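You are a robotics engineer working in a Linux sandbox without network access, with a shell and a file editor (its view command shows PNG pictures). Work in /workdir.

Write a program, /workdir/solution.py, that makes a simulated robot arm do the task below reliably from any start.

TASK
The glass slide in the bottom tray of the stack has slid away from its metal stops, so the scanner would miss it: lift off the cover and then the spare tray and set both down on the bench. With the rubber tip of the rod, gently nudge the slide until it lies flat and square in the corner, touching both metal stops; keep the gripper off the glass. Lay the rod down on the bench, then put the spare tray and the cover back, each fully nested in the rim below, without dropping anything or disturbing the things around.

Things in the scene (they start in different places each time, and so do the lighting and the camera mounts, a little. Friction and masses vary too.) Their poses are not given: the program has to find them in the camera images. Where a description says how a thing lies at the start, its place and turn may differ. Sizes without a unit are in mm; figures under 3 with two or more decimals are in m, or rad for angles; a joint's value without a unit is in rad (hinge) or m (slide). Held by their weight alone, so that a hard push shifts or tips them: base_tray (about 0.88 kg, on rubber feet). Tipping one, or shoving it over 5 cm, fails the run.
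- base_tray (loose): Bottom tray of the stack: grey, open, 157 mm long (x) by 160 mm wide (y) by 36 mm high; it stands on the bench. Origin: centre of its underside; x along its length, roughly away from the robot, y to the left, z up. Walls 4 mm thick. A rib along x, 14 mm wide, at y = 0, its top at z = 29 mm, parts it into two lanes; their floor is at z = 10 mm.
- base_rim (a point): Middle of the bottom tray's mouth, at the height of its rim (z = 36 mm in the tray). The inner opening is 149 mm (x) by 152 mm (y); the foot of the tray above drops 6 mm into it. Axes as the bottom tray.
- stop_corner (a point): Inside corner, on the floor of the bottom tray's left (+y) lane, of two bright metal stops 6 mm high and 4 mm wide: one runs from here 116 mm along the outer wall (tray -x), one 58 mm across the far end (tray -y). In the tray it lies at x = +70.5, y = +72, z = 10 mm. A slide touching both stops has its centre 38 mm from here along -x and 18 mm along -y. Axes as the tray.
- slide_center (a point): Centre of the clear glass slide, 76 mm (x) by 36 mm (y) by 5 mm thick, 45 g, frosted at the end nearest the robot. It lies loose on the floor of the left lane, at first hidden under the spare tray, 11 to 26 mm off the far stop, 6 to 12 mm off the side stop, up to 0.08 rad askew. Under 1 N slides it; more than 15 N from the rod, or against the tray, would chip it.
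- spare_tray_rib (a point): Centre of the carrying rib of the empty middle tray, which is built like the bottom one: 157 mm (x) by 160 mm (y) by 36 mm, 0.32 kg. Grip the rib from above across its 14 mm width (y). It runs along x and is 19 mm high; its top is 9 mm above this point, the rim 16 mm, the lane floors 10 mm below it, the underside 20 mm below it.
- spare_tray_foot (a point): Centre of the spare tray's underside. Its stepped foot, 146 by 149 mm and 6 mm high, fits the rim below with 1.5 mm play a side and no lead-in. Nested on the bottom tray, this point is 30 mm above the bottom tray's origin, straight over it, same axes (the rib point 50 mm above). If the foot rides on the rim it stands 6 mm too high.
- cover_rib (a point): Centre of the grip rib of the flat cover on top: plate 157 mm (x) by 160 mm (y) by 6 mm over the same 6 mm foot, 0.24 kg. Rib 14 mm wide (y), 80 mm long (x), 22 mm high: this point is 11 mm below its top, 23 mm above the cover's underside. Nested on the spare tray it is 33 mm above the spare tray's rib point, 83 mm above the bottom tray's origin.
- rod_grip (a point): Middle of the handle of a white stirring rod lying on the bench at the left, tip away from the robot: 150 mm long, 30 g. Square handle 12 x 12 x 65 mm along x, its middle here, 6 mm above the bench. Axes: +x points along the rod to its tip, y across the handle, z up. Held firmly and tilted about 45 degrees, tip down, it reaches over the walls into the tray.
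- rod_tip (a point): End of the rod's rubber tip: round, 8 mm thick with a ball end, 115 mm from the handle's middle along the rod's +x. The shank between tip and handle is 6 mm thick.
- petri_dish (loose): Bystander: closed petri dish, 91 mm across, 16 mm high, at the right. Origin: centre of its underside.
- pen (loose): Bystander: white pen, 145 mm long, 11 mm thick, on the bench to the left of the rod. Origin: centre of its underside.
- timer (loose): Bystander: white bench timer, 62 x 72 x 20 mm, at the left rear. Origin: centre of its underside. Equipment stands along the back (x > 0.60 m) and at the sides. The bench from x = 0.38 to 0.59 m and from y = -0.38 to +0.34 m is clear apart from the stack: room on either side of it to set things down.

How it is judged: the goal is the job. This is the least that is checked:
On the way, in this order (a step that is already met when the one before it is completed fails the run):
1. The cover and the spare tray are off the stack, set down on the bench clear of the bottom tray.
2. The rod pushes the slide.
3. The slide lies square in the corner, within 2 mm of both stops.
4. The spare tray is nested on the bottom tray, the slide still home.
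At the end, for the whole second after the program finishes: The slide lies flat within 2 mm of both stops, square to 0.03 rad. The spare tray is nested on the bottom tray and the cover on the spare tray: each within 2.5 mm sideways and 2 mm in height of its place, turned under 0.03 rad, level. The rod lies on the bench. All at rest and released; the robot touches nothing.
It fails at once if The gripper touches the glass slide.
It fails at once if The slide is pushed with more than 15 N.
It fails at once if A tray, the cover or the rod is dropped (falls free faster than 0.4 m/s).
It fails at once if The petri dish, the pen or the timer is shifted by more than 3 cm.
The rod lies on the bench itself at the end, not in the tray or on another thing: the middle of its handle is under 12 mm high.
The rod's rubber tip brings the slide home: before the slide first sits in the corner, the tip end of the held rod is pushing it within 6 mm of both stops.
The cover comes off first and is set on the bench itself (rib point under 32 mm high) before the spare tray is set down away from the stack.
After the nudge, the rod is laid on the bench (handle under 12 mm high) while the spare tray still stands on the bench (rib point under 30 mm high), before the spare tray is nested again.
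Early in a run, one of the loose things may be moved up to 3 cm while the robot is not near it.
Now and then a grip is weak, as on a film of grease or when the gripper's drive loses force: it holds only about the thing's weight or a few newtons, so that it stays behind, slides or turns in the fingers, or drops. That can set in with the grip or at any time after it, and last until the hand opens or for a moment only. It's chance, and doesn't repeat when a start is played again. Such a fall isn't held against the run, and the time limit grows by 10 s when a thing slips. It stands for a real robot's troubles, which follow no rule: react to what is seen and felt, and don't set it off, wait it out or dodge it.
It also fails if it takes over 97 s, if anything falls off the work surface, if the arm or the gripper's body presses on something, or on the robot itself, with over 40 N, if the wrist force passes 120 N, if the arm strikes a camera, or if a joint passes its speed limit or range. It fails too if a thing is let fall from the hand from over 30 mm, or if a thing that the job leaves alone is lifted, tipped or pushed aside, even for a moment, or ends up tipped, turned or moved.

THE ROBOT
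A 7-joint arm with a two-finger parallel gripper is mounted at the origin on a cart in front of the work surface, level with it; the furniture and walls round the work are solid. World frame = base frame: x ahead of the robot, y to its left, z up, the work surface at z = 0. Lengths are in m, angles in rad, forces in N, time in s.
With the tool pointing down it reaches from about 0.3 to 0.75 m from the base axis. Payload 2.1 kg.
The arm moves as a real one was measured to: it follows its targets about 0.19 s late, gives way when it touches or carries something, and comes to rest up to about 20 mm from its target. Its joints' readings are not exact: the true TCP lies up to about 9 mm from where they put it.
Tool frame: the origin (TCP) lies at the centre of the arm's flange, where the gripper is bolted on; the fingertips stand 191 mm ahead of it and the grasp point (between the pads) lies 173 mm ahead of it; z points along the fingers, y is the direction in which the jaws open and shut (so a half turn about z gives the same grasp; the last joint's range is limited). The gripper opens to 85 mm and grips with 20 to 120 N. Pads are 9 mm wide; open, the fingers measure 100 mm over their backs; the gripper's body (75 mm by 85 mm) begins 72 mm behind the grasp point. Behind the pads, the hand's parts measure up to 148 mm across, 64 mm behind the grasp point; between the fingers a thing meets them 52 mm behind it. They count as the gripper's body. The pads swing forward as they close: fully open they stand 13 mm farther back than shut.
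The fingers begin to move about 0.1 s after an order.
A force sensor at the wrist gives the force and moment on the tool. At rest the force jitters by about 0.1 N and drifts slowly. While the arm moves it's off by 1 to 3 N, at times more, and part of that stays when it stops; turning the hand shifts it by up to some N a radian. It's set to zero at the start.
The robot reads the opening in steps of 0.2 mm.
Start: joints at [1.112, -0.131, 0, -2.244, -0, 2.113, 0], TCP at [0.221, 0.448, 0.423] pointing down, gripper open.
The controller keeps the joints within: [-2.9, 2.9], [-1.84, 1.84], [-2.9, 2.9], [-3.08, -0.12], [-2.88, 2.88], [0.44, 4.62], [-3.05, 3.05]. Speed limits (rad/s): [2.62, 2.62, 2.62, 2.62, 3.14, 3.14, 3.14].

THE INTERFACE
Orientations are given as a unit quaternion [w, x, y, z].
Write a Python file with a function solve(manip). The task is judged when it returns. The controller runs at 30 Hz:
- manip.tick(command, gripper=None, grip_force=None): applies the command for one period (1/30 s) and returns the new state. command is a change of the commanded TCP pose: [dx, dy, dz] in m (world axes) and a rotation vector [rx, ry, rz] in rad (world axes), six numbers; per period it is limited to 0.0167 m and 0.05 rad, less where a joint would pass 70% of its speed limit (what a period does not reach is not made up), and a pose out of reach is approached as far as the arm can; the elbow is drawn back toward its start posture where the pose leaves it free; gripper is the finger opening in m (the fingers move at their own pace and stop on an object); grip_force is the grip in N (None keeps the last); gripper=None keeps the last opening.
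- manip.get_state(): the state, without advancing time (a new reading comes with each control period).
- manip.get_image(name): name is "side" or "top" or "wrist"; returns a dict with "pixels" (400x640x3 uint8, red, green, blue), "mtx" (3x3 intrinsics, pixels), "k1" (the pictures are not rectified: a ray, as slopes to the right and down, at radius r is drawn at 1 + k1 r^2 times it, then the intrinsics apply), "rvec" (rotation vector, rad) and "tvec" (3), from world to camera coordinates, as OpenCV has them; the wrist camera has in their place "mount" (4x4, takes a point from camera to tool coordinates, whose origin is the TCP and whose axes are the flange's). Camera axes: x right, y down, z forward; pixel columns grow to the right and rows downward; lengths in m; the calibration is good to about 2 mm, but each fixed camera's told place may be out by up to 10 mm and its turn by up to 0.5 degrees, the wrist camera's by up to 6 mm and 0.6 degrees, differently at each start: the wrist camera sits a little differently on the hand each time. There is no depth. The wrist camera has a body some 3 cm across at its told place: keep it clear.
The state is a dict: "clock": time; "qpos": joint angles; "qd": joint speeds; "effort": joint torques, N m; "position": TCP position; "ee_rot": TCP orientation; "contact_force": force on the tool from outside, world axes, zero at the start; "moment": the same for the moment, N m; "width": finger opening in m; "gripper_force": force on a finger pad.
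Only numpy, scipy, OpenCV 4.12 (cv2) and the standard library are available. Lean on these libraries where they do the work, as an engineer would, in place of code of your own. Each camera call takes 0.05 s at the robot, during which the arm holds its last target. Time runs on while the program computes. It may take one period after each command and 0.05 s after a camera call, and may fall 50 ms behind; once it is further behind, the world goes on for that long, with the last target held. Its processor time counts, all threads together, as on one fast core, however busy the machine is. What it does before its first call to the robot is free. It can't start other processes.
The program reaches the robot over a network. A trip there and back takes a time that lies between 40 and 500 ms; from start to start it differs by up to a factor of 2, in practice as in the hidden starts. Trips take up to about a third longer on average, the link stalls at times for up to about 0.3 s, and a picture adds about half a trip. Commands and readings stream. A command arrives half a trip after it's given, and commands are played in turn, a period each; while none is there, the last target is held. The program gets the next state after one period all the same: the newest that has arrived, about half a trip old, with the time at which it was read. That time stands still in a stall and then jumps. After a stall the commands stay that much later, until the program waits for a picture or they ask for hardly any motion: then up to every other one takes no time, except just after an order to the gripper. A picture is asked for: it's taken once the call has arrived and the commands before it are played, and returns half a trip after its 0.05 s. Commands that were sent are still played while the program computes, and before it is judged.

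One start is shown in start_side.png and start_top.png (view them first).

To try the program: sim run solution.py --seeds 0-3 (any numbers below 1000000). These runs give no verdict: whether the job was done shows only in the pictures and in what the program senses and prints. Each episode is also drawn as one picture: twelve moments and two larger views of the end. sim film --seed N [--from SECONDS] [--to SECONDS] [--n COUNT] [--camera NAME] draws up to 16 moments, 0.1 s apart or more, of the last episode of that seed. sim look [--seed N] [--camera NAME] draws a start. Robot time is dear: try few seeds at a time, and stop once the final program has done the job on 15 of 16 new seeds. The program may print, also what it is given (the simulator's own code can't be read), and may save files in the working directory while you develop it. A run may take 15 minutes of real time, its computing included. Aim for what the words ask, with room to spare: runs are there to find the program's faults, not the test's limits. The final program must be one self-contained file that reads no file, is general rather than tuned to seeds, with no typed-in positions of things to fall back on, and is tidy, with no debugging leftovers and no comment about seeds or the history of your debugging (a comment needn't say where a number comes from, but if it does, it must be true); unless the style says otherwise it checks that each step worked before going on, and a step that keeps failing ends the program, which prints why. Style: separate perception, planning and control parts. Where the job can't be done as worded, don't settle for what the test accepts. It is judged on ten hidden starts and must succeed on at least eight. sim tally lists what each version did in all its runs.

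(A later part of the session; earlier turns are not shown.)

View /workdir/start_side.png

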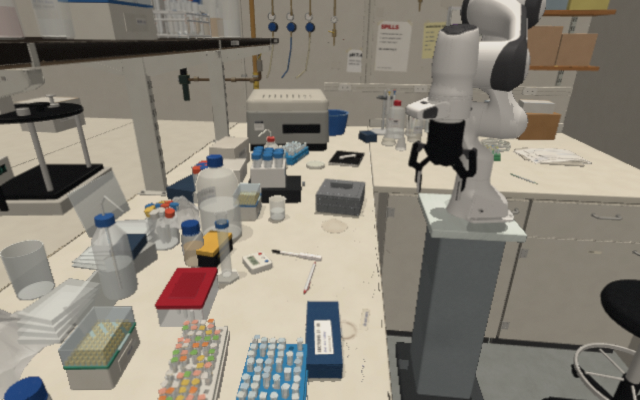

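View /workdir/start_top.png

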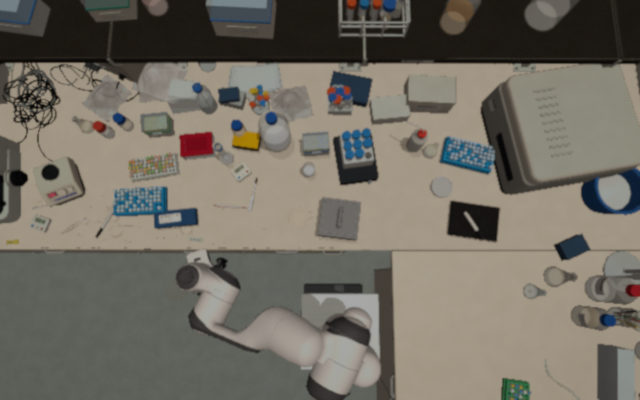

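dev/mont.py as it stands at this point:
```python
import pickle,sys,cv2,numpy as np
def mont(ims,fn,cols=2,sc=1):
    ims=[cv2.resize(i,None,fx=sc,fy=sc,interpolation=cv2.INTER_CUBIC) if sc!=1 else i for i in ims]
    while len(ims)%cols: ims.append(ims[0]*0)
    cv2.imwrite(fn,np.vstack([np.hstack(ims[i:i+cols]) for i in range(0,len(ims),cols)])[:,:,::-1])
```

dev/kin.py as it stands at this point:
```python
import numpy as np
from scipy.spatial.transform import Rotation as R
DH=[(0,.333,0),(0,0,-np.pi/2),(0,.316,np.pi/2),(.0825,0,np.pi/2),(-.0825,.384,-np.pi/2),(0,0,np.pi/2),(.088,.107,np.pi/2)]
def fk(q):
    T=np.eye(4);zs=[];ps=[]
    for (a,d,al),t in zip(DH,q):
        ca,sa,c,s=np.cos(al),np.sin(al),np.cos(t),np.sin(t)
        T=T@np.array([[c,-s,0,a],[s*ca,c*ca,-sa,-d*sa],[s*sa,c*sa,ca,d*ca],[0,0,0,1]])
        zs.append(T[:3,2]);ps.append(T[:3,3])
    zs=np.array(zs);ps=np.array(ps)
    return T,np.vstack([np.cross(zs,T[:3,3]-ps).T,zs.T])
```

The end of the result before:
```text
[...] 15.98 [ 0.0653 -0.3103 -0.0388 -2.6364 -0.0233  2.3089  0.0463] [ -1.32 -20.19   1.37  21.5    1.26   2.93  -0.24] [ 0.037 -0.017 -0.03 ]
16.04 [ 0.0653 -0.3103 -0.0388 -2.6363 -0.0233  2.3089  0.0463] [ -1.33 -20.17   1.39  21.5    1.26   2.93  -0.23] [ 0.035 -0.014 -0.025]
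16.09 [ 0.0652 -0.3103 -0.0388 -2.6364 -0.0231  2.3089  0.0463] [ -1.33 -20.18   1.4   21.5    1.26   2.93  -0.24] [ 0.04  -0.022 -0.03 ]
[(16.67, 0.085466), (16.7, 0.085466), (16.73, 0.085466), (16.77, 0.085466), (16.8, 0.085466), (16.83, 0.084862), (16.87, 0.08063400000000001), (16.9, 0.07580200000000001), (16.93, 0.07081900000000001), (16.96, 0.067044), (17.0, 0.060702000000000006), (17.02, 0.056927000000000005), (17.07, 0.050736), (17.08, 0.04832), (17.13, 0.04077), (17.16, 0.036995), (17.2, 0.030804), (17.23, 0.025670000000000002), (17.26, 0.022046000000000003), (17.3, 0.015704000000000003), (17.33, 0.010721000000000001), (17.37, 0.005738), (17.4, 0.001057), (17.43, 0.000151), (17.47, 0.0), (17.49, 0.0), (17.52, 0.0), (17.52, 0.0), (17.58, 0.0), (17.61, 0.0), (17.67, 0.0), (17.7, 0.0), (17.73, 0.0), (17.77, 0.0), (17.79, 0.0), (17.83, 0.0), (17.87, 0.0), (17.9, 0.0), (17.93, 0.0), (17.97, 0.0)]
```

```bash
cd /workdir; cat > dev/probe2.py <<'E'
import numpy as np, pickle, cv2, time
from scipy.spatial.transform import Rotation as R
def solve(m):
    np.set_printoptions(precision=4, suppress=True)
    s=m.get_state()
    log=[]; ims=[]
    def snap(n='wrist'):
        im=m.get_image(n); st=m.get_state(); im['state']=st; im['name']=n; im['k']=len(log); ims.append(im)
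    P=np.array(s['position']); q=s['ee_rot']; Q=R.from_quat([q[1],q[2],q[3],q[0]])
    def to(pn,qn):
        nonlocal P,Q
        c=np.r_[pn-P,(qn*Q.inv()).as_rotvec()];P=pn;Q=qn
        st=m.tick(c); log.append((P.copy(),Q.as_quat(),st,c)); return st
    def rep(st,tag=''):
        q=st['ee_rot']
        print(tag,'%.1f'%st['clock'],'err',(np.array(st['position'])-P)*1e3,(R.from_quat([q[1],q[2],q[3],q[0]])*Q.inv()).as_rotvec()*1e3)
    def go(p,rot,T,wait=24):
        p0=P.copy();q0=Q;rv=(rot*q0.inv()).as_rotvec();n=int(T*30)
        for i in range(1,n+1):
            u=i/n;u=u*u*(3-2*u)
            to(p0+(np.array(p)-p0)*u,R.from_rotvec(rv*u)*q0)
        for i in range(wait): st=to(P,Q)
        rep(st)
    def D(y): return R.from_euler('z',y)*R.from_euler('x',np.pi)
    c=np.array([0.47,0.0,0.33])
    go(c,D(0),2.5,90);snap()
    rng=np.random.default_rng(0)
    for k in range(14):
        go(c+rng.uniform(-1,1,3)*[.025,.025,.02],R.from_rotvec(rng.uniform(-1,1,3)*[.07,.07,.2])*D(0),0.5);snap()
    for per,ap,ar in [(6,.004,.015),(6,.008,.025),(10,.006,.02),(4,.008,.025)]:
        go(c+rng.uniform(-1,1,3)*[.025,.025,.02],R.from_rotvec(rng.uniform(-1,1,3)*[.07,.07,.2])*D(0),0.5)
        p0,q0=P.copy(),Q
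        for i in range(45):
            e=min(1,(i+1)/3,(44-i)/12);a=2*np.pi*i/per
            to(p0+e*ap*np.array([np.sin(a),np.sin(a),np.cos(a)]),R.from_rotvec(e*ar*np.array([np.cos(a),np.sin(a),np.sin(a)]))*q0)
        for i in range(15): st=to(p0,q0)
        rep(st,'dither');snap()
    go([.45,.3,.36],D(1.5),1.5);go([.35,.35,.33],D(3.0),1.5,90);snap()
    pickle.dump((ims,log),open('/workdir/data/probe2.pkl','wb'))
E
time sim run dev/probe2.py --seeds 2
```

```text
seed 2: ran (49.28 s, 0.11 s of it while the program computed)
  peaks (forces smoothed over 0.04 s; joint_speed as a share of its limit): {'wrist_N': 1.44, 'joint_speed': 0.4}
  printed:
     5.5 err [-6.4686  1.5079 -0.5052] [ -9.8932   5.2039 -13.365 ]
     7.1 err [-5.9521  2.5509 -1.3787] [ 12.7707   3.0359 -24.1965]
     8.5 err [ 0.6838 -0.9336 -7.931 ] [ -8.404  -14.9168  23.9831]
     10.0 err [-4.4255  2.7318 -3.1114] [ 13.081  -21.6345 -22.6738]
     11.6 err [ 3.3894  0.6622 -4.4549] [ 12.23    16.1323 -18.0064]
     13.0 err [ 0.2827  3.8297 -6.0648] [-15.7056 -13.3434 -12.7173]
     14.5 err [-0.5489 -0.1824 -1.6261] [14.3099 10.3879 16.7798]
     16.0 err [ 3.7597 -1.7489 -4.5413] [ 20.1682 -12.451   13.7971]
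     17.4 err [-0.3952  1.6719 -0.1337] [-10.8902  12.7067 -13.0027]
     19.0 err [ 5.618   0.8385 -5.1457] [21.9843 -8.7404 15.6967]
     20.6 err [-0.3394  1.5804  0.5249] [-11.2553  11.9794 -12.8785]
     22.1 err [-1.494  -0.5373 -0.0959] [ 12.7569  10.4688 -25.8902]
     23.5 err [ 4.5179 -0.9393 -6.4305] [21.1738 -8.9643 10.2593]
     25.0 err [-2.74   -0.2286 -5.4197] [-12.4113 -18.1309 -14.6557]
     26.4 err [-5.494   1.4901 -3.1823] [ -9.1263 -19.9776   5.9475]
     28.1 err [ 5.4001 -1.6635 -4.0633] [-11.4354  19.094  -13.2853]
    dither 30.1 err [ 2.9987  0.0629 -4.907 ] [ -1.419    7.0534 -10.4655]
     31.5 err [-5.4256 -1.9495 -2.684 ] [  9.7745 -19.5019 -28.1964]
    dither 33.5 err [-0.8683 -0.2027 -3.0733] [ 0.2604 -2.4433 -2.7021]
     35.0 err [ 3.6026 -1.6239 -2.562 ] [ 5.8348 13.1547 20.2961]
    dither 37.0 err [ 1.1006 -0.4947 -4.021 ] [4.0587 0.0275 7.5743]
     38.5 err [-6.1514  2.0699 -1.4013] [ 11.6662   7.5476 -23.8507]
    dither 40.5 err [-2.2489 -0.402  -2.1773] [ 1.7956 -2.5664 -5.386 ]
     43.0 err [-4.9629 -2.3718 -3.6605] [ 21.3993  -5.4123 -24.5477]
     47.5 err [ 3.4226  4.0222 -5.7795] [-16.0486  25.4309 -20.6164]
seed 2 drawn, picture: /workdir/pics/film_2_2.png
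1 run

real	1m11.889s
user	0m0.025s
sys	0m0.014s
```

```bash
cd /workdir; cat > dev/ident.py <<'E'
import sys;sys.path.insert(0,'dev')
from mont import *
from kin import *
np.set_printoptions(precision=4,suppress=True,linewidth=220)
ims,log=pickle.load(open('data/probe2.pkl','rb'))
for P,Q,s,c in log[0:180:10]+log[-180::10]: print('%.2f'%s['clock'],s['qpos'],s['effort'].round(2))
t=np.array([l[2]['clock'] for l in log]);print(np.percentile(np.diff(t),[0,5,50,95,100]))
for P,Q,s,c in log[775:860]: print('%.2f'%s['clock'],P,s['qpos'],s['effort'].round(2),s['contact_force'].round(1))
E
python3 dev/ident.py
```

```text
0.00 [ 1.1121 -0.1283  0.     -2.2448 -0.      2.1127  0.    ] [ -0.   -26.93  -0.12  23.51   0.68   2.5   -0.02]
0.32 [ 1.1121 -0.1284 -0.0002 -2.2449  0.      2.1127  0.    ] [ -0.35 -26.99  -0.45  23.29   0.68   2.49   0.04]
0.67 [ 1.1046 -0.1327 -0.027  -2.2677 -0.      2.1143  0.0002] [ -2.33 -29.54  -1.13  22.95   0.39   2.97   0.52]
1.00 [ 1.0361 -0.1956 -0.0815 -2.3666 -0.0029  2.1427  0.0159] [ -1.61 -26.33  -0.13  22.75  -0.33   2.94   0.49]
1.33 [ 0.9167 -0.2777 -0.1564 -2.4878 -0.0376  2.185   0.0414] [ -1.34 -22.31   0.8   22.55  -0.31   2.96   0.49]
1.66 [ 0.7647 -0.3111 -0.241  -2.5632 -0.078   2.2359  0.0503] [ -1.02 -20.13   1.82  22.13  -0.33   2.96   0.47]
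1.99 [ 0.6099 -0.2976 -0.3237 -2.5826 -0.0975  2.2897  0.0502] [ -0.68 -17.55   2.64  22.46  -0.37   2.94   0.16]
2.33 [ 0.4875 -0.2219 -0.3784 -2.5555 -0.0976  2.3452  0.0503] [ -0.68 -20.06   2.5   23.15   1.08   3.02   0.01]
2.67 [ 0.4046 -0.1343 -0.3897 -2.494  -0.0753  2.3654  0.0502] [ -0.73 -23.16   2.61  22.64   1.2    2.98  -0.27]
2.99 [ 0.3689 -0.1076 -0.3701 -2.4751 -0.0639  2.3674  0.0503] [ -1.34 -23.88   2.42  22.79   1.23   2.97  -0.25]
3.33 [ 0.3329 -0.1074 -0.3309 -2.475  -0.0588  2.3673  0.0503] [ -1.42 -23.99   2.22  22.72   1.23   2.93  -0.32]
3.67 [ 0.2979 -0.1068 -0.2959 -2.475  -0.0546  2.3674  0.0503] [ -1.39 -24.28   2.15  22.71   1.24   2.94  -0.4 ]
4.00 [ 0.2679 -0.1057 -0.2654 -2.475  -0.051   2.3674  0.0502] [ -1.4  -24.52   2.05  22.73   1.24   2.94  -0.47]
4.33 [ 0.2419 -0.105  -0.239  -2.4749 -0.0479  2.3674  0.0502] [ -1.4  -24.7    1.97  22.72   1.24   2.94  -0.51]
4.66 [ 0.2182 -0.1044 -0.2151 -2.475  -0.045   2.3674  0.0498] [ -1.41 -24.84   1.89  22.72   1.24   2.95  -0.54]
4.99 [ 0.1971 -0.1039 -0.194  -2.475  -0.0423  2.3674  0.0478] [ -1.4  -24.96   1.83  22.73   1.23   2.94  -0.53]
5.33 [ 0.1783 -0.1035 -0.1752 -2.475  -0.0397  2.3674  0.046 ] [ -1.39 -25.05   1.78  22.73   1.24   2.95  -0.54]
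5.96 [ 0.1531 -0.103  -0.1499 -2.475  -0.0366  2.3674  0.0429] [ -1.47 -24.98   1.68  22.69   1.09   2.92  -0.57]
41.56 [ 0.1694 -0.0288  0.0581 -2.4123  0.0099  2.3998 -0.3502] [  0.46 -30.3    1.26  23.07   0.62   1.67  -0.47]
41.89 [ 0.2795 -0.028   0.1337 -2.3566  0.0099  2.3502 -0.5903] [ -0.33 -27.71   0.44  23.36   0.43   1.69  -0.43]
42.23 [ 0.3691  0.0097  0.1821 -2.2697  0.01    2.3024 -0.8015] [ -0.89 -29.49   0.09  23.63  -0.27   1.71  -0.45]
42.56 [ 0.4045  0.047   0.1875 -2.22    0.0084  2.2843 -0.8816] [  0.11 -31.5   -0.12  24.1   -0.38   1.75  -0.52]
42.89 [ 0.4151  0.0499  0.1743 -2.2171  0.0084  2.2828 -0.8912] [  0.57 -31.5    0.18  24.21  -0.31   1.75  -0.53]
43.23 [ 0.4342  0.0499  0.1557 -2.2169  0.0083  2.2827 -0.8919] [  0.51 -31.62   0.11  24.18  -0.26   1.76  -0.57]
43.56 [ 0.456   0.05    0.1479 -2.2173  0.0084  2.2817 -1.0097] [  0.93 -31.53   0.76  21.93  -0.06   1.79  -0.57]
43.80 [ 0.4883  0.0501  0.1479 -2.2325  0.0084  2.2817 -1.2408] [  0.6  -33.09   1.47  22.02   0.16   2.65  -0.51]
44.23 [ 0.5376  0.0429  0.1535 -2.2711  0.0084  2.2873 -1.6179] [  1.13 -33.07   2.21  21.46   0.3    3.15  -0.56]
44.54 [ 0.5816  0.0267  0.1622 -2.3137  0.0084  2.3112 -1.9565] [ -0.1  -32.31   0.97  21.78   0.52   3.24  -0.42]
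44.89 [ 0.6198  0.0142  0.1636 -2.3449  0.0084  2.3288 -2.175 ] [ -0.03 -31.58  -0.02  21.65   0.44   3.25  -0.47]
45.23 [ 0.6293  0.0118  0.1569 -2.3476  0.0083  2.3299 -2.1979] [  0.5  -31.47  -0.14  21.4    0.35   3.22  -0.54]
45.49 [ 0.6421  0.0118  0.1436 -2.3476  0.0084  2.33   -2.1994] [  0.51 -31.55  -0.13  21.4    0.34   3.22  -0.54]
45.88 [ 0.6602  0.0118  0.1257 -2.3476  0.0084  2.33   -2.1993] [  0.48 -31.65  -0.15  21.4    0.32   3.22  -0.54]
46.23 [ 0.674   0.0118  0.1119 -2.3476  0.0084  2.33   -2.1993] [  0.49 -31.71  -0.15  21.41   0.32   3.22  -0.53]
46.56 [ 0.6859  0.0119  0.1    -2.3475  0.0084  2.33   -2.1993] [  0.48 -31.76  -0.17  21.41   0.31   3.23  -0.53]
46.89 [ 0.6964  0.0118  0.0895 -2.3475  0.0084  2.33   -2.1993] [  0.49 -31.81  -0.17  21.41   0.29   3.22  -0.53]
47.22 [ 0.7055  0.0118  0.0804 -2.3476  0.0084  2.3301 -2.1993] [  0.49 -31.85  -0.17  21.4    0.29   3.23  -0.53]
[0.     0.0167 0.0333 0.05   0.4333]
28.93 [0.4692 0.0152 0.3404] [ 0.0396 -0.0982 -0.0161 -2.4719  0.0855  2.4157 -0.1199] [  0.13 -28.44   0.35  22.36   1.29   2.51  -0.52] [-1.8 -1.2 -0.7]
28.96 [0.4692 0.0152 0.3364] [ 0.0396 -0.0986 -0.0161 -2.4718  0.0862  2.4158 -0.1203] [  0.81 -27.36   1.2   22.58   0.95   2.05  -0.55] [-1.5 -1.4  0.3]
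29.00 [0.4657 0.0117 0.3344] [ 0.0401 -0.0987 -0.0161 -2.4718  0.0862  2.4157 -0.1205] [  0.45 -26.55   1.15  21.61  -0.02   2.38  -0.39] [-1.1 -1.   0.1]
29.03 [0.4623 0.0083 0.3364] [ 0.0403 -0.0987 -0.016  -2.4721  0.0862  2.4157 -0.1206] [ -0.45 -26.97   0.28  20.95  -0.13   3.03  -0.15] [-1.5 -0.7 -0.1]
29.07 [0.4623 0.0083 0.3404] [ 0.0402 -0.0987 -0.0162 -2.4726  0.0862  2.4164 -0.1206] [ -1.03 -27.94  -0.44  20.99   0.51   3.16  -0.07] [-1.  -1.2 -0.1]
29.09 [0.4657 0.0117 0.3424] [ 0.0403 -0.0989 -0.0165 -2.4731  0.0862  2.4173 -0.1205] [ -0.85 -28.56  -0.44  21.54   1.16   3.07  -0.19] [-1.3 -1.1 -0.7]
29.13 [0.4692 0.0152 0.3404] [ 0.0403 -0.0992 -0.0167 -2.4734  0.087   2.4174 -0.1205] [  0.37 -28.15   0.57  22.5    1.15   2.37  -0.55] [-1.1 -1.6 -0. ]
29.16 [0.4692 0.0152 0.3364] [ 0.0404 -0.0995 -0.0167 -2.4735  0.0872  2.4174 -0.1207] [  0.8  -27.29   1.16  22.66   0.9    2.01  -0.55] [-1.3 -1.4  0.1]
29.20 [0.4657 0.0117 0.3348] [ 0.0408 -0.0996 -0.0167 -2.4734  0.0871  2.4174 -0.121 ] [  0.45 -26.49   1.12  21.69  -0.08   2.35  -0.39] [-1.6 -1.3  0.3]
29.23 [0.4628 0.0088 0.3368] [ 0.0411 -0.0996 -0.0168 -2.4736  0.0872  2.4174 -0.121 ] [ -0.45 -26.89   0.25  21.02  -0.19   2.99  -0.14] [-1.4 -0.8  0.6]
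29.27 [0.4631 0.0091 0.3399] [ 0.041  -0.0996 -0.0169 -2.4741  0.0872  2.4179 -0.121 ] [ -1.01 -27.88  -0.45  21.04   0.46   3.15  -0.06] [-1.2 -1.3  0.2]
29.30 [0.4657 0.0117 0.3411] [ 0.0411 -0.0998 -0.0173 -2.4747  0.0872  2.4185 -0.121 ] [ -0.62 -28.48  -0.3   21.81   1.19   2.96  -0.25] [-1.6 -1.5 -0.6]
29.32 [0.4678 0.0137 0.3396] [ 0.041  -0.1    -0.0174 -2.4747  0.0874  2.4185 -0.121 ] [  0.16 -28.34   0.31  22.47   1.28   2.45  -0.49] [-1.2 -1.6 -0.7]
29.36 [0.4675 0.0135 0.3374] [ 0.0412 -0.1004 -0.0175 -2.4747  0.0878  2.4186 -0.1211] [  0.81 -27.24   1.14  22.74   0.85   1.98  -0.56] [-1.5 -1.4  0.1]
29.40 [0.4657 0.0117 0.3368] [ 0.0417 -0.1004 -0.0175 -2.4747  0.0878  2.4185 -0.1213] [  0.45 -26.43   1.09  21.76  -0.08   2.32  -0.38] [-1.4 -1.  -0.1]
29.43 [0.4646 0.0106 0.3378] [ 0.0419 -0.1004 -0.0175 -2.4749  0.0878  2.4185 -0.1213] [ -0.38 -26.86   0.25  21.11  -0.15   2.91  -0.15] [-1.6 -0.5  0.2]
29.47 [0.4649 0.0109 0.3389] [ 0.0419 -0.1004 -0.0177 -2.475   0.0878  2.4186 -0.1214] [ -0.83 -27.76  -0.31  21.17   0.42   3.14  -0.12] [-1.  -1.3  0. ]
29.50 [0.4657 0.0117 0.3391] [ 0.0419 -0.1005 -0.0178 -2.4752  0.0878  2.4186 -0.1213] [ -0.5  -28.18  -0.18  21.73   0.98   2.86  -0.25] [-1.4 -1.1 -0.2]
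29.53 [0.466  0.012  0.3386] [ 0.0419 -0.1007 -0.0179 -2.4752  0.0878  2.4186 -0.1213] [  0.17 -27.82   0.42  22.27   1.     2.45  -0.43] [-1.4 -1.3  0. ]
29.57 [0.4657 0.0117 0.3384] [ 0.042  -0.1008 -0.018  -2.4752  0.0878  2.4186 -0.1214] [  0.49 -27.26   0.87  22.26   0.58   2.31  -0.46] [-1.4 -1.   0.3]
29.60 [0.4657 0.0117 0.3384] [ 0.042  -0.1008 -0.018  -2.4751  0.0879  2.4186 -0.1213] [  0.29 -26.94   0.78  21.79   0.21   2.48  -0.37] [-1.6 -1.1 -0.2]
29.62 [0.4657 0.0117 0.3384] [ 0.042  -0.1008 -0.0179 -2.4752  0.0878  2.4187 -0.1213] [ -0.09 -27.02   0.43  21.44   0.15   2.71  -0.26] [-1.4 -1.4  0.1]
29.67 [0.4657 0.0117 0.3384] [ 0.042  -0.1008 -0.0179 -2.4751  0.0878  2.4186 -0.1213] [ -0.37 -27.51   0.07  21.48   0.47   2.82  -0.23] [-1.5 -1.1 -0.2]
29.70 [0.4657 0.0117 0.3384] [ 0.042  -0.1007 -0.0178 -2.4751  0.0878  2.4186 -0.1214] [ -0.22 -27.66   0.16  21.74   0.67   2.71  -0.29] [-1.3 -1.   0.1]
29.73 [0.4657 0.0117 0.3384] [ 0.042  -0.1007 -0.0179 -2.4751  0.0878  2.4186 -0.1213] [ -0.02 -27.54   0.35  21.88   0.63   2.6   -0.33] [-1.6 -1.  -0. ]
29.77 [0.4657 0.0117 0.3384] [ 0.042  -0.1008 -0.0179 -2.4752  0.0878  2.4186 -0.1213] [  0.01 -27.42   0.41  21.82   0.54   2.6   -0.33] [-1.6 -1.  -0. ]
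29.80 [0.4657 0.0117 0.3384] [ 0.042  -0.1008 -0.018  -2.4752  0.0878  2.4186 -0.1214] [ -0.05 -27.42   0.35  21.76   0.52   2.64  -0.32] [-1.6 -1.1 -0.1]
29.83 [0.4657 0.0117 0.3384] [ 0.042  -0.1008 -0.0179 -2.4751  0.0878  2.4186 -0.1214] [ -0.05 -27.41   0.36  21.76   0.53   2.64  -0.32] [-1.6 -1.1 -0. ]
29.86 [0.4657 0.0117 0.3384] [ 0.042  -0.1008 -0.018  -2.4752  0.0878  2.4186 -0.1213] [ -0.04 -27.42   0.35  21.76   0.53   2.64  -0.31] [-1.5 -1.3 -0.1]
29.88 [0.4657 0.0117 0.3384] [ 0.042  -0.1008 -0.0179 -2.4751  0.0878  2.4186 -0.1213] [ -0.05 -27.42   0.36  21.76   0.53   2.64  -0.31] [-1.4 -1.1 -0.1]
29.92 [0.4657 0.0117 0.3384] [ 0.042  -0.1007 -0.0179 -2.4751  0.0878  2.4186 -0.1213] [ -0.04 -27.43   0.36  21.75   0.52   2.63  -0.32] [-1.6 -1.2 -0.3]
29.97 [0.4657 0.0117 0.3384] [ 0.0421 -0.1008 -0.0179 -2.4751  0.0878  2.4186 -0.1213] [ -0.05 -27.43   0.36  21.76   0.52   2.64  -0.31] [-1.6 -1.2  0.1]
30.00 [0.4657 0.0117 0.3384] [ 0.042  -0.1008 -0.0179 -2.4752  0.0878  2.4186 -0.1213] [ -0.05 -27.42   0.36  21.76   0.52   2.64  -0.32] [-1.6 -1.2  0.1]
30.03 [0.4657 0.0117 0.3384] [ 0.042  -0.1008 -0.018  -2.4751  0.0878  2.4186 -0.1213] [ -0.05 -27.42   0.36  21.76   0.53   2.64  -0.31] [-1.5 -1.1 -0.1]
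30.07 [0.4657 0.0117 0.3384] [ 0.042  -0.1008 -0.0179 -2.4752  0.0878  2.4186 -0.1214] [ -0.04 -27.43   0.36  21.75   0.53   2.64  -0.32] [-1.3 -1.1 -0.2]
30.27 [0.4661 0.0119 0.3381] [ 0.042  -0.1009 -0.0179 -2.4752  0.0878  2.4186 -0.1214] [ -0.04 -27.43   0.36  21.75   0.52   2.65  -0.32] [-1.6 -1.2  0.1]
30.31 [0.467  0.0123 0.3371] [ 0.042  -0.1008 -0.0179 -2.4752  0.0878  2.4186 -0.1213] [ -0.05 -27.42   0.36  21.76   0.52   2.64  -0.31] [-1.5 -1.3 -0. ]
30.34 [0.4684 0.0129 0.3355] [ 0.042  -0.1008 -0.0179 -2.4752  0.0878  2.4186 -0.1214] [ -0.05 -27.42   0.36  21.76   0.52   2.65  -0.32] [-1.5 -1.1  0.2]
30.38 [0.4702 0.0138 0.3336] [ 0.0421 -0.1008 -0.018  -2.4751  0.0878  2.4186 -0.1213] [ -0.04 -27.43   0.36  21.76   0.52   2.64  -0.31] [-1.5 -1.  -0.1]
30.41 [0.4724 0.0148 0.3312] [ 0.042  -0.1008 -0.0179 -2.4751  0.0878  2.4186 -0.1214] [ -0.01 -27.32   0.4   21.75   0.5    2.6   -0.33] [-1.6 -1.   0.1]
30.44 [0.4748 0.0158 0.3286] [ 0.042  -0.1007 -0.018  -2.4752  0.0878  2.4186 -0.1213] [  0.08 -27.09   0.48  21.74   0.47   2.51  -0.37] [-1.5 -1.2  0. ]
30.48 [0.4773 0.017  0.3259] [ 0.042  -0.1008 -0.0179 -2.4752  0.0878  2.4187 -0.1213] [  0.27 -26.57   0.66  21.73   0.39   2.32  -0.46] [-1.5 -1.1 -0. ]
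30.51 [0.4798 0.0181 0.3231] [ 0.0421 -0.1008 -0.018  -2.4751  0.0878  2.4186 -0.1213] [  0.51 -25.87   0.9   21.71   0.26   2.06  -0.56] [-1.7 -1.1 -0.1]
30.54 [0.4823 0.0193 0.3204] [ 0.0421 -0.1007 -0.0179 -2.4751  0.0878  2.4186 -0.1221] [  0.68 -25.11   1.09  21.75   0.17   1.77  -0.57] [-1.5 -1.1 -0.1]
30.57 [0.4847 0.0204 0.3178] [ 0.0424 -0.1002 -0.0179 -2.4751  0.0878  2.4185 -0.124 ] [  0.78 -24.51   1.24  21.97   0.09   1.55  -0.57] [-1.1 -1.7  0.4]
30.61 [0.4869 0.0213 0.3155] [ 0.0429 -0.0991 -0.0179 -2.4751  0.0879  2.4173 -0.1269] [  0.83 -24.17   1.36  22.45  -0.01   1.51  -0.56] [-1.4 -1.1  0.5]
30.63 [0.4887 0.0222 0.3135] [ 0.0435 -0.0976 -0.0179 -2.4749  0.0878  2.4154 -0.1297] [  0.77 -24.28   1.37  22.72  -0.05   1.62  -0.53] [-2.1 -1.5  0.5]
30.63 [0.4901 0.0228 0.3119] [ 0.0435 -0.0976 -0.0179 -2.4749  0.0878  2.4154 -0.1297] [  0.77 -24.28   1.37  22.72  -0.05   1.62  -0.53] [-2.1 -1.5  0.5]
30.63 [0.491  0.0232 0.3109] [ 0.0435 -0.0976 -0.0179 -2.4749  0.0878  2.4154 -0.1297] [  0.77 -24.28   1.37  22.72  -0.05   1.62  -0.53] [-2.1 -1.5  0.5]
30.63 [0.4914 0.0234 0.3106] [ 0.0435 -0.0976 -0.0179 -2.4749  0.0878  2.4154 -0.1297] [  0.77 -24.28   1.37  22.72  -0.05   1.62  -0.53] [-2.1 -1.5  0.5]
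30.63 [0.4914 0.0234 0.3106] [ 0.0435 -0.0976 -0.0179 -2.4749  0.0878  2.4154 -0.1297] [  0.77 -24.28   1.37  22.72  -0.05   1.62  -0.53] [-2.1 -1.5  0.5]
30.63 [0.4914 0.0234 0.3106] [ 0.0435 -0.0976 -0.0179 -2.4749  0.0878  2.4154 -0.1297] [  0.77 -24.28   1.37  22.72  -0.05   1.62  -0.53] [-2.1 -1.5  0.5]
30.63 [0.4914 0.0234 0.3106] [ 0.0435 -0.0976 -0.0179 -2.4749  0.0878  2.4154 -0.1297] [  0.77 -24.28   1.37  22.72  -0.05   1.62  -0.53] [-2.1 -1.5  0.5]
30.63 [0.4914 0.0234 0.3106] [ 0.0435 -0.0976 -0.0179 -2.4749  0.0878  2.4154 -0.1297] [  0.77 -24.28   1.37  22.72  -0.05   1.62  -0.53] [-2.1 -1.5  0.5]
30.91 [0.4914 0.0234 0.3106] [ 0.0537 -0.0397 -0.0159 -2.4379  0.0874  2.3797 -0.1591] [  0.13 -28.44   1.02  22.66  -0.44   1.61  -0.52] [-0.9 -1.4 -0.4]
30.94 [0.4914 0.0234 0.3106] [ 0.0544 -0.0328 -0.0157 -2.4333  0.0873  2.3789 -0.1602] [  0.16 -28.8    1.05  22.65  -0.44   1.59  -0.53] [-1.3 -1.4  0. ]
30.98 [0.4914 0.0234 0.3106] [ 0.0548 -0.0269 -0.0156 -2.4294  0.0874  2.3783 -0.1611] [  0.22 -29.02   1.09  22.65  -0.45   1.57  -0.53] [-1.3 -1.1 -0.3]
31.01 [0.4914 0.0234 0.3106] [ 0.0549 -0.0223 -0.0156 -2.4263  0.0873  2.3779 -0.1619] [  0.31 -29.01   1.19  22.71  -0.46   1.53  -0.54] [-1.1 -1.3  0. ]
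31.04 [0.4914 0.0234 0.3106] [ 0.055  -0.0184 -0.0156 -2.4235  0.0869  2.3765 -0.1633] [  0.49 -28.55   1.38  22.74  -0.46   1.48  -0.54] [-1.3 -1.  -0.4]
31.07 [0.4914 0.0234 0.3106] [ 0.055  -0.0157 -0.0155 -2.4211  0.0863  2.3743 -0.1645] [  0.58 -28.36   1.45  22.74  -0.44   1.49  -0.54] [-1.1 -1.  -0.5]
31.11 [0.4914 0.0234 0.3106] [ 0.0551 -0.0115 -0.0154 -2.417   0.085   2.3696 -0.1669] [  0.59 -28.34   1.48  22.62  -0.43   1.54  -0.52] [-1.3 -1.7 -0.1]
31.13 [0.4914 0.0234 0.3106] [ 0.0552 -0.0089 -0.0152 -2.4145  0.0843  2.3669 -0.1682] [  0.57 -28.45   1.44  22.55  -0.44   1.55  -0.53] [-1.4 -1.4 -0.2]
31.17 [0.4914 0.0234 0.3106] [ 0.0553 -0.0057 -0.0151 -2.4112  0.0836  2.3637 -0.1696] [  0.51 -28.65   1.4   22.44  -0.43   1.55  -0.52] [-1.1 -1.3 -0.2]
31.21 [0.4914 0.0234 0.3106] [ 0.0555 -0.0021 -0.0148 -2.4076  0.083   2.3609 -0.1708] [  0.46 -28.84   1.34  22.36  -0.43   1.52  -0.52] [-1.  -1.3  0.1]
31.24 [0.4914 0.0234 0.3106] [ 0.0555  0.0003 -0.0146 -2.4052  0.0828  2.3594 -0.1714] [  0.43 -28.94   1.32  22.34  -0.44   1.5   -0.54] [-1.  -1.6  0.2]
31.27 [0.4914 0.0234 0.3106] [ 0.0556  0.0024 -0.0144 -2.4032  0.0826  2.3583 -0.1718] [  0.42 -29.02   1.31  22.34  -0.44   1.49  -0.54] [-0.8 -1.1 -0.3]
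31.31 [0.4914 0.0234 0.3106] [ 0.0557  0.0041 -0.0142 -2.4017  0.0824  2.3576 -0.1722] [  0.42 -29.05   1.31  22.36  -0.44   1.48  -0.53] [-1.  -1.3  0.2]
31.33 [0.4914 0.0234 0.3106] [ 0.0557  0.0051 -0.014  -2.4007  0.0824  2.3572 -0.1724] [  0.42 -29.06   1.31  22.37  -0.44   1.48  -0.54] [-0.8 -1.3  0. ]
31.38 [0.4914 0.0234 0.3106] [ 0.0557  0.0063 -0.0139 -2.3995  0.0823  2.3566 -0.1727] [  0.42 -29.06   1.34  22.39  -0.44   1.47  -0.54] [-1.  -1.   0.2]
31.41 [0.4914 0.0234 0.3106] [ 0.0557  0.0069 -0.0139 -2.3988  0.0822  2.3563 -0.1729] [  0.43 -29.03   1.35  22.41  -0.43   1.48  -0.53] [-1.2 -1.   0.1]
31.43 [0.4914 0.0234 0.3106] [ 0.0557  0.0073 -0.0139 -2.3985  0.0822  2.356  -0.1729] [  0.43 -29.01   1.35  22.41  -0.43   1.48  -0.53] [-1.1 -1.   0.1]
31.48 [0.4914 0.0234 0.3106] [ 0.0557  0.0075 -0.0138 -2.3981  0.0821  2.3558 -0.1731] [  0.43 -28.96   1.37  22.42  -0.44   1.47  -0.54] [-1.2 -0.9 -0.1]
31.51 [0.4914 0.0234 0.3106] [ 0.0556  0.0076 -0.0138 -2.398   0.0821  2.3556 -0.1732] [  0.43 -28.92   1.36  22.43  -0.44   1.47  -0.53] [-1.2 -0.9  0.1]
31.54 [0.4914 0.0234 0.3106] [ 0.0557  0.0076 -0.0139 -2.3979  0.0822  2.3554 -0.1733] [  0.43 -28.91   1.37  22.4   -0.44   1.47  -0.54] [-1.2 -1.  -0.1]
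31.57 [0.4914 0.0234 0.3133] [ 0.0557  0.0076 -0.0139 -2.3978  0.0821  2.3553 -0.1733] [  0.43 -28.91   1.36  22.42  -0.43   1.47  -0.54] [-1.2 -1.2 -0.2]
31.60 [0.496  0.028  0.3133] [ 0.0557  0.0076 -0.0139 -2.3977  0.0821  2.3553 -0.1733] [  0.43 -28.91   1.37  22.41  -0.44   1.47  -0.53] [-1.  -1.1 -0.1]
31.63 [0.4983 0.0303 0.3066] [ 0.0557  0.0076 -0.0138 -2.3976  0.0821  2.3551 -0.1733] [  0.42 -28.92   1.37  22.41  -0.44   1.47  -0.53] [-1.2 -0.8 -0.2]
31.68 [0.4914 0.0234 0.3026] [ 0.0557  0.0075 -0.0139 -2.3976  0.0821  2.3551 -0.1733] [  0.42 -28.91   1.38  22.42  -0.44   1.47  -0.54] [-1.2 -0.8  0.2]
31.71 [0.4844 0.0165 0.3066] [ 0.0556  0.0076 -0.0139 -2.3975  0.082   2.3551 -0.1734] [  0.42 -29.07   1.37  22.52  -0.31   1.45  -0.55] [-1.1 -1.1  0.1]
31.73 [0.4844 0.0165 0.3146] [ 0.0557  0.0075 -0.0138 -2.3973  0.0821  2.3547 -0.1737] [  0.35 -29.54   1.33  22.81   0.05   1.46  -0.56] [-1.3 -1.1 -0.1]
31.76 [0.4914 0.0234 0.3186] [ 0.0558  0.0076 -0.0138 -2.3967  0.0821  2.3531 -0.1746] [  1.01 -29.13   1.97  23.43  -0.01   1.34  -0.58] [-1.3 -1.7 -0.5]
31.81 [0.4983 0.0303 0.3146] [ 0.056   0.0088 -0.0129 -2.3928  0.08    2.3451 -0.177 ] [  1.1  -27.55   1.94  21.98  -0.69   1.7   -0.31] [-1.3 -1.4  0.5]
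31.83 [0.4983 0.0303 0.3066] [ 0.0564  0.0102 -0.0124 -2.391   0.0758  2.344  -0.1769] [ -0.39 -27.64   0.43  20.49  -0.55   2.04   0.22] [ 0.2 -0.4  0.7]
31.88 [0.4914 0.0234 0.3026] [ 0.0566  0.0115 -0.0125 -2.3906  0.0715  2.3442 -0.177 ] [ -1.89 -30.04  -1.03  20.73   0.03   2.84   0.14] [-1.3 -0.9 -1. ]
31.91 [0.4844 0.0165 0.3066] [ 0.0565  0.0117 -0.0132 -2.3912  0.0716  2.3442 -0.177 ] [ -1.22 -31.36  -0.27  22.21   1.17   2.33  -0.22] [-2.2 -0.8 -0.8]
```

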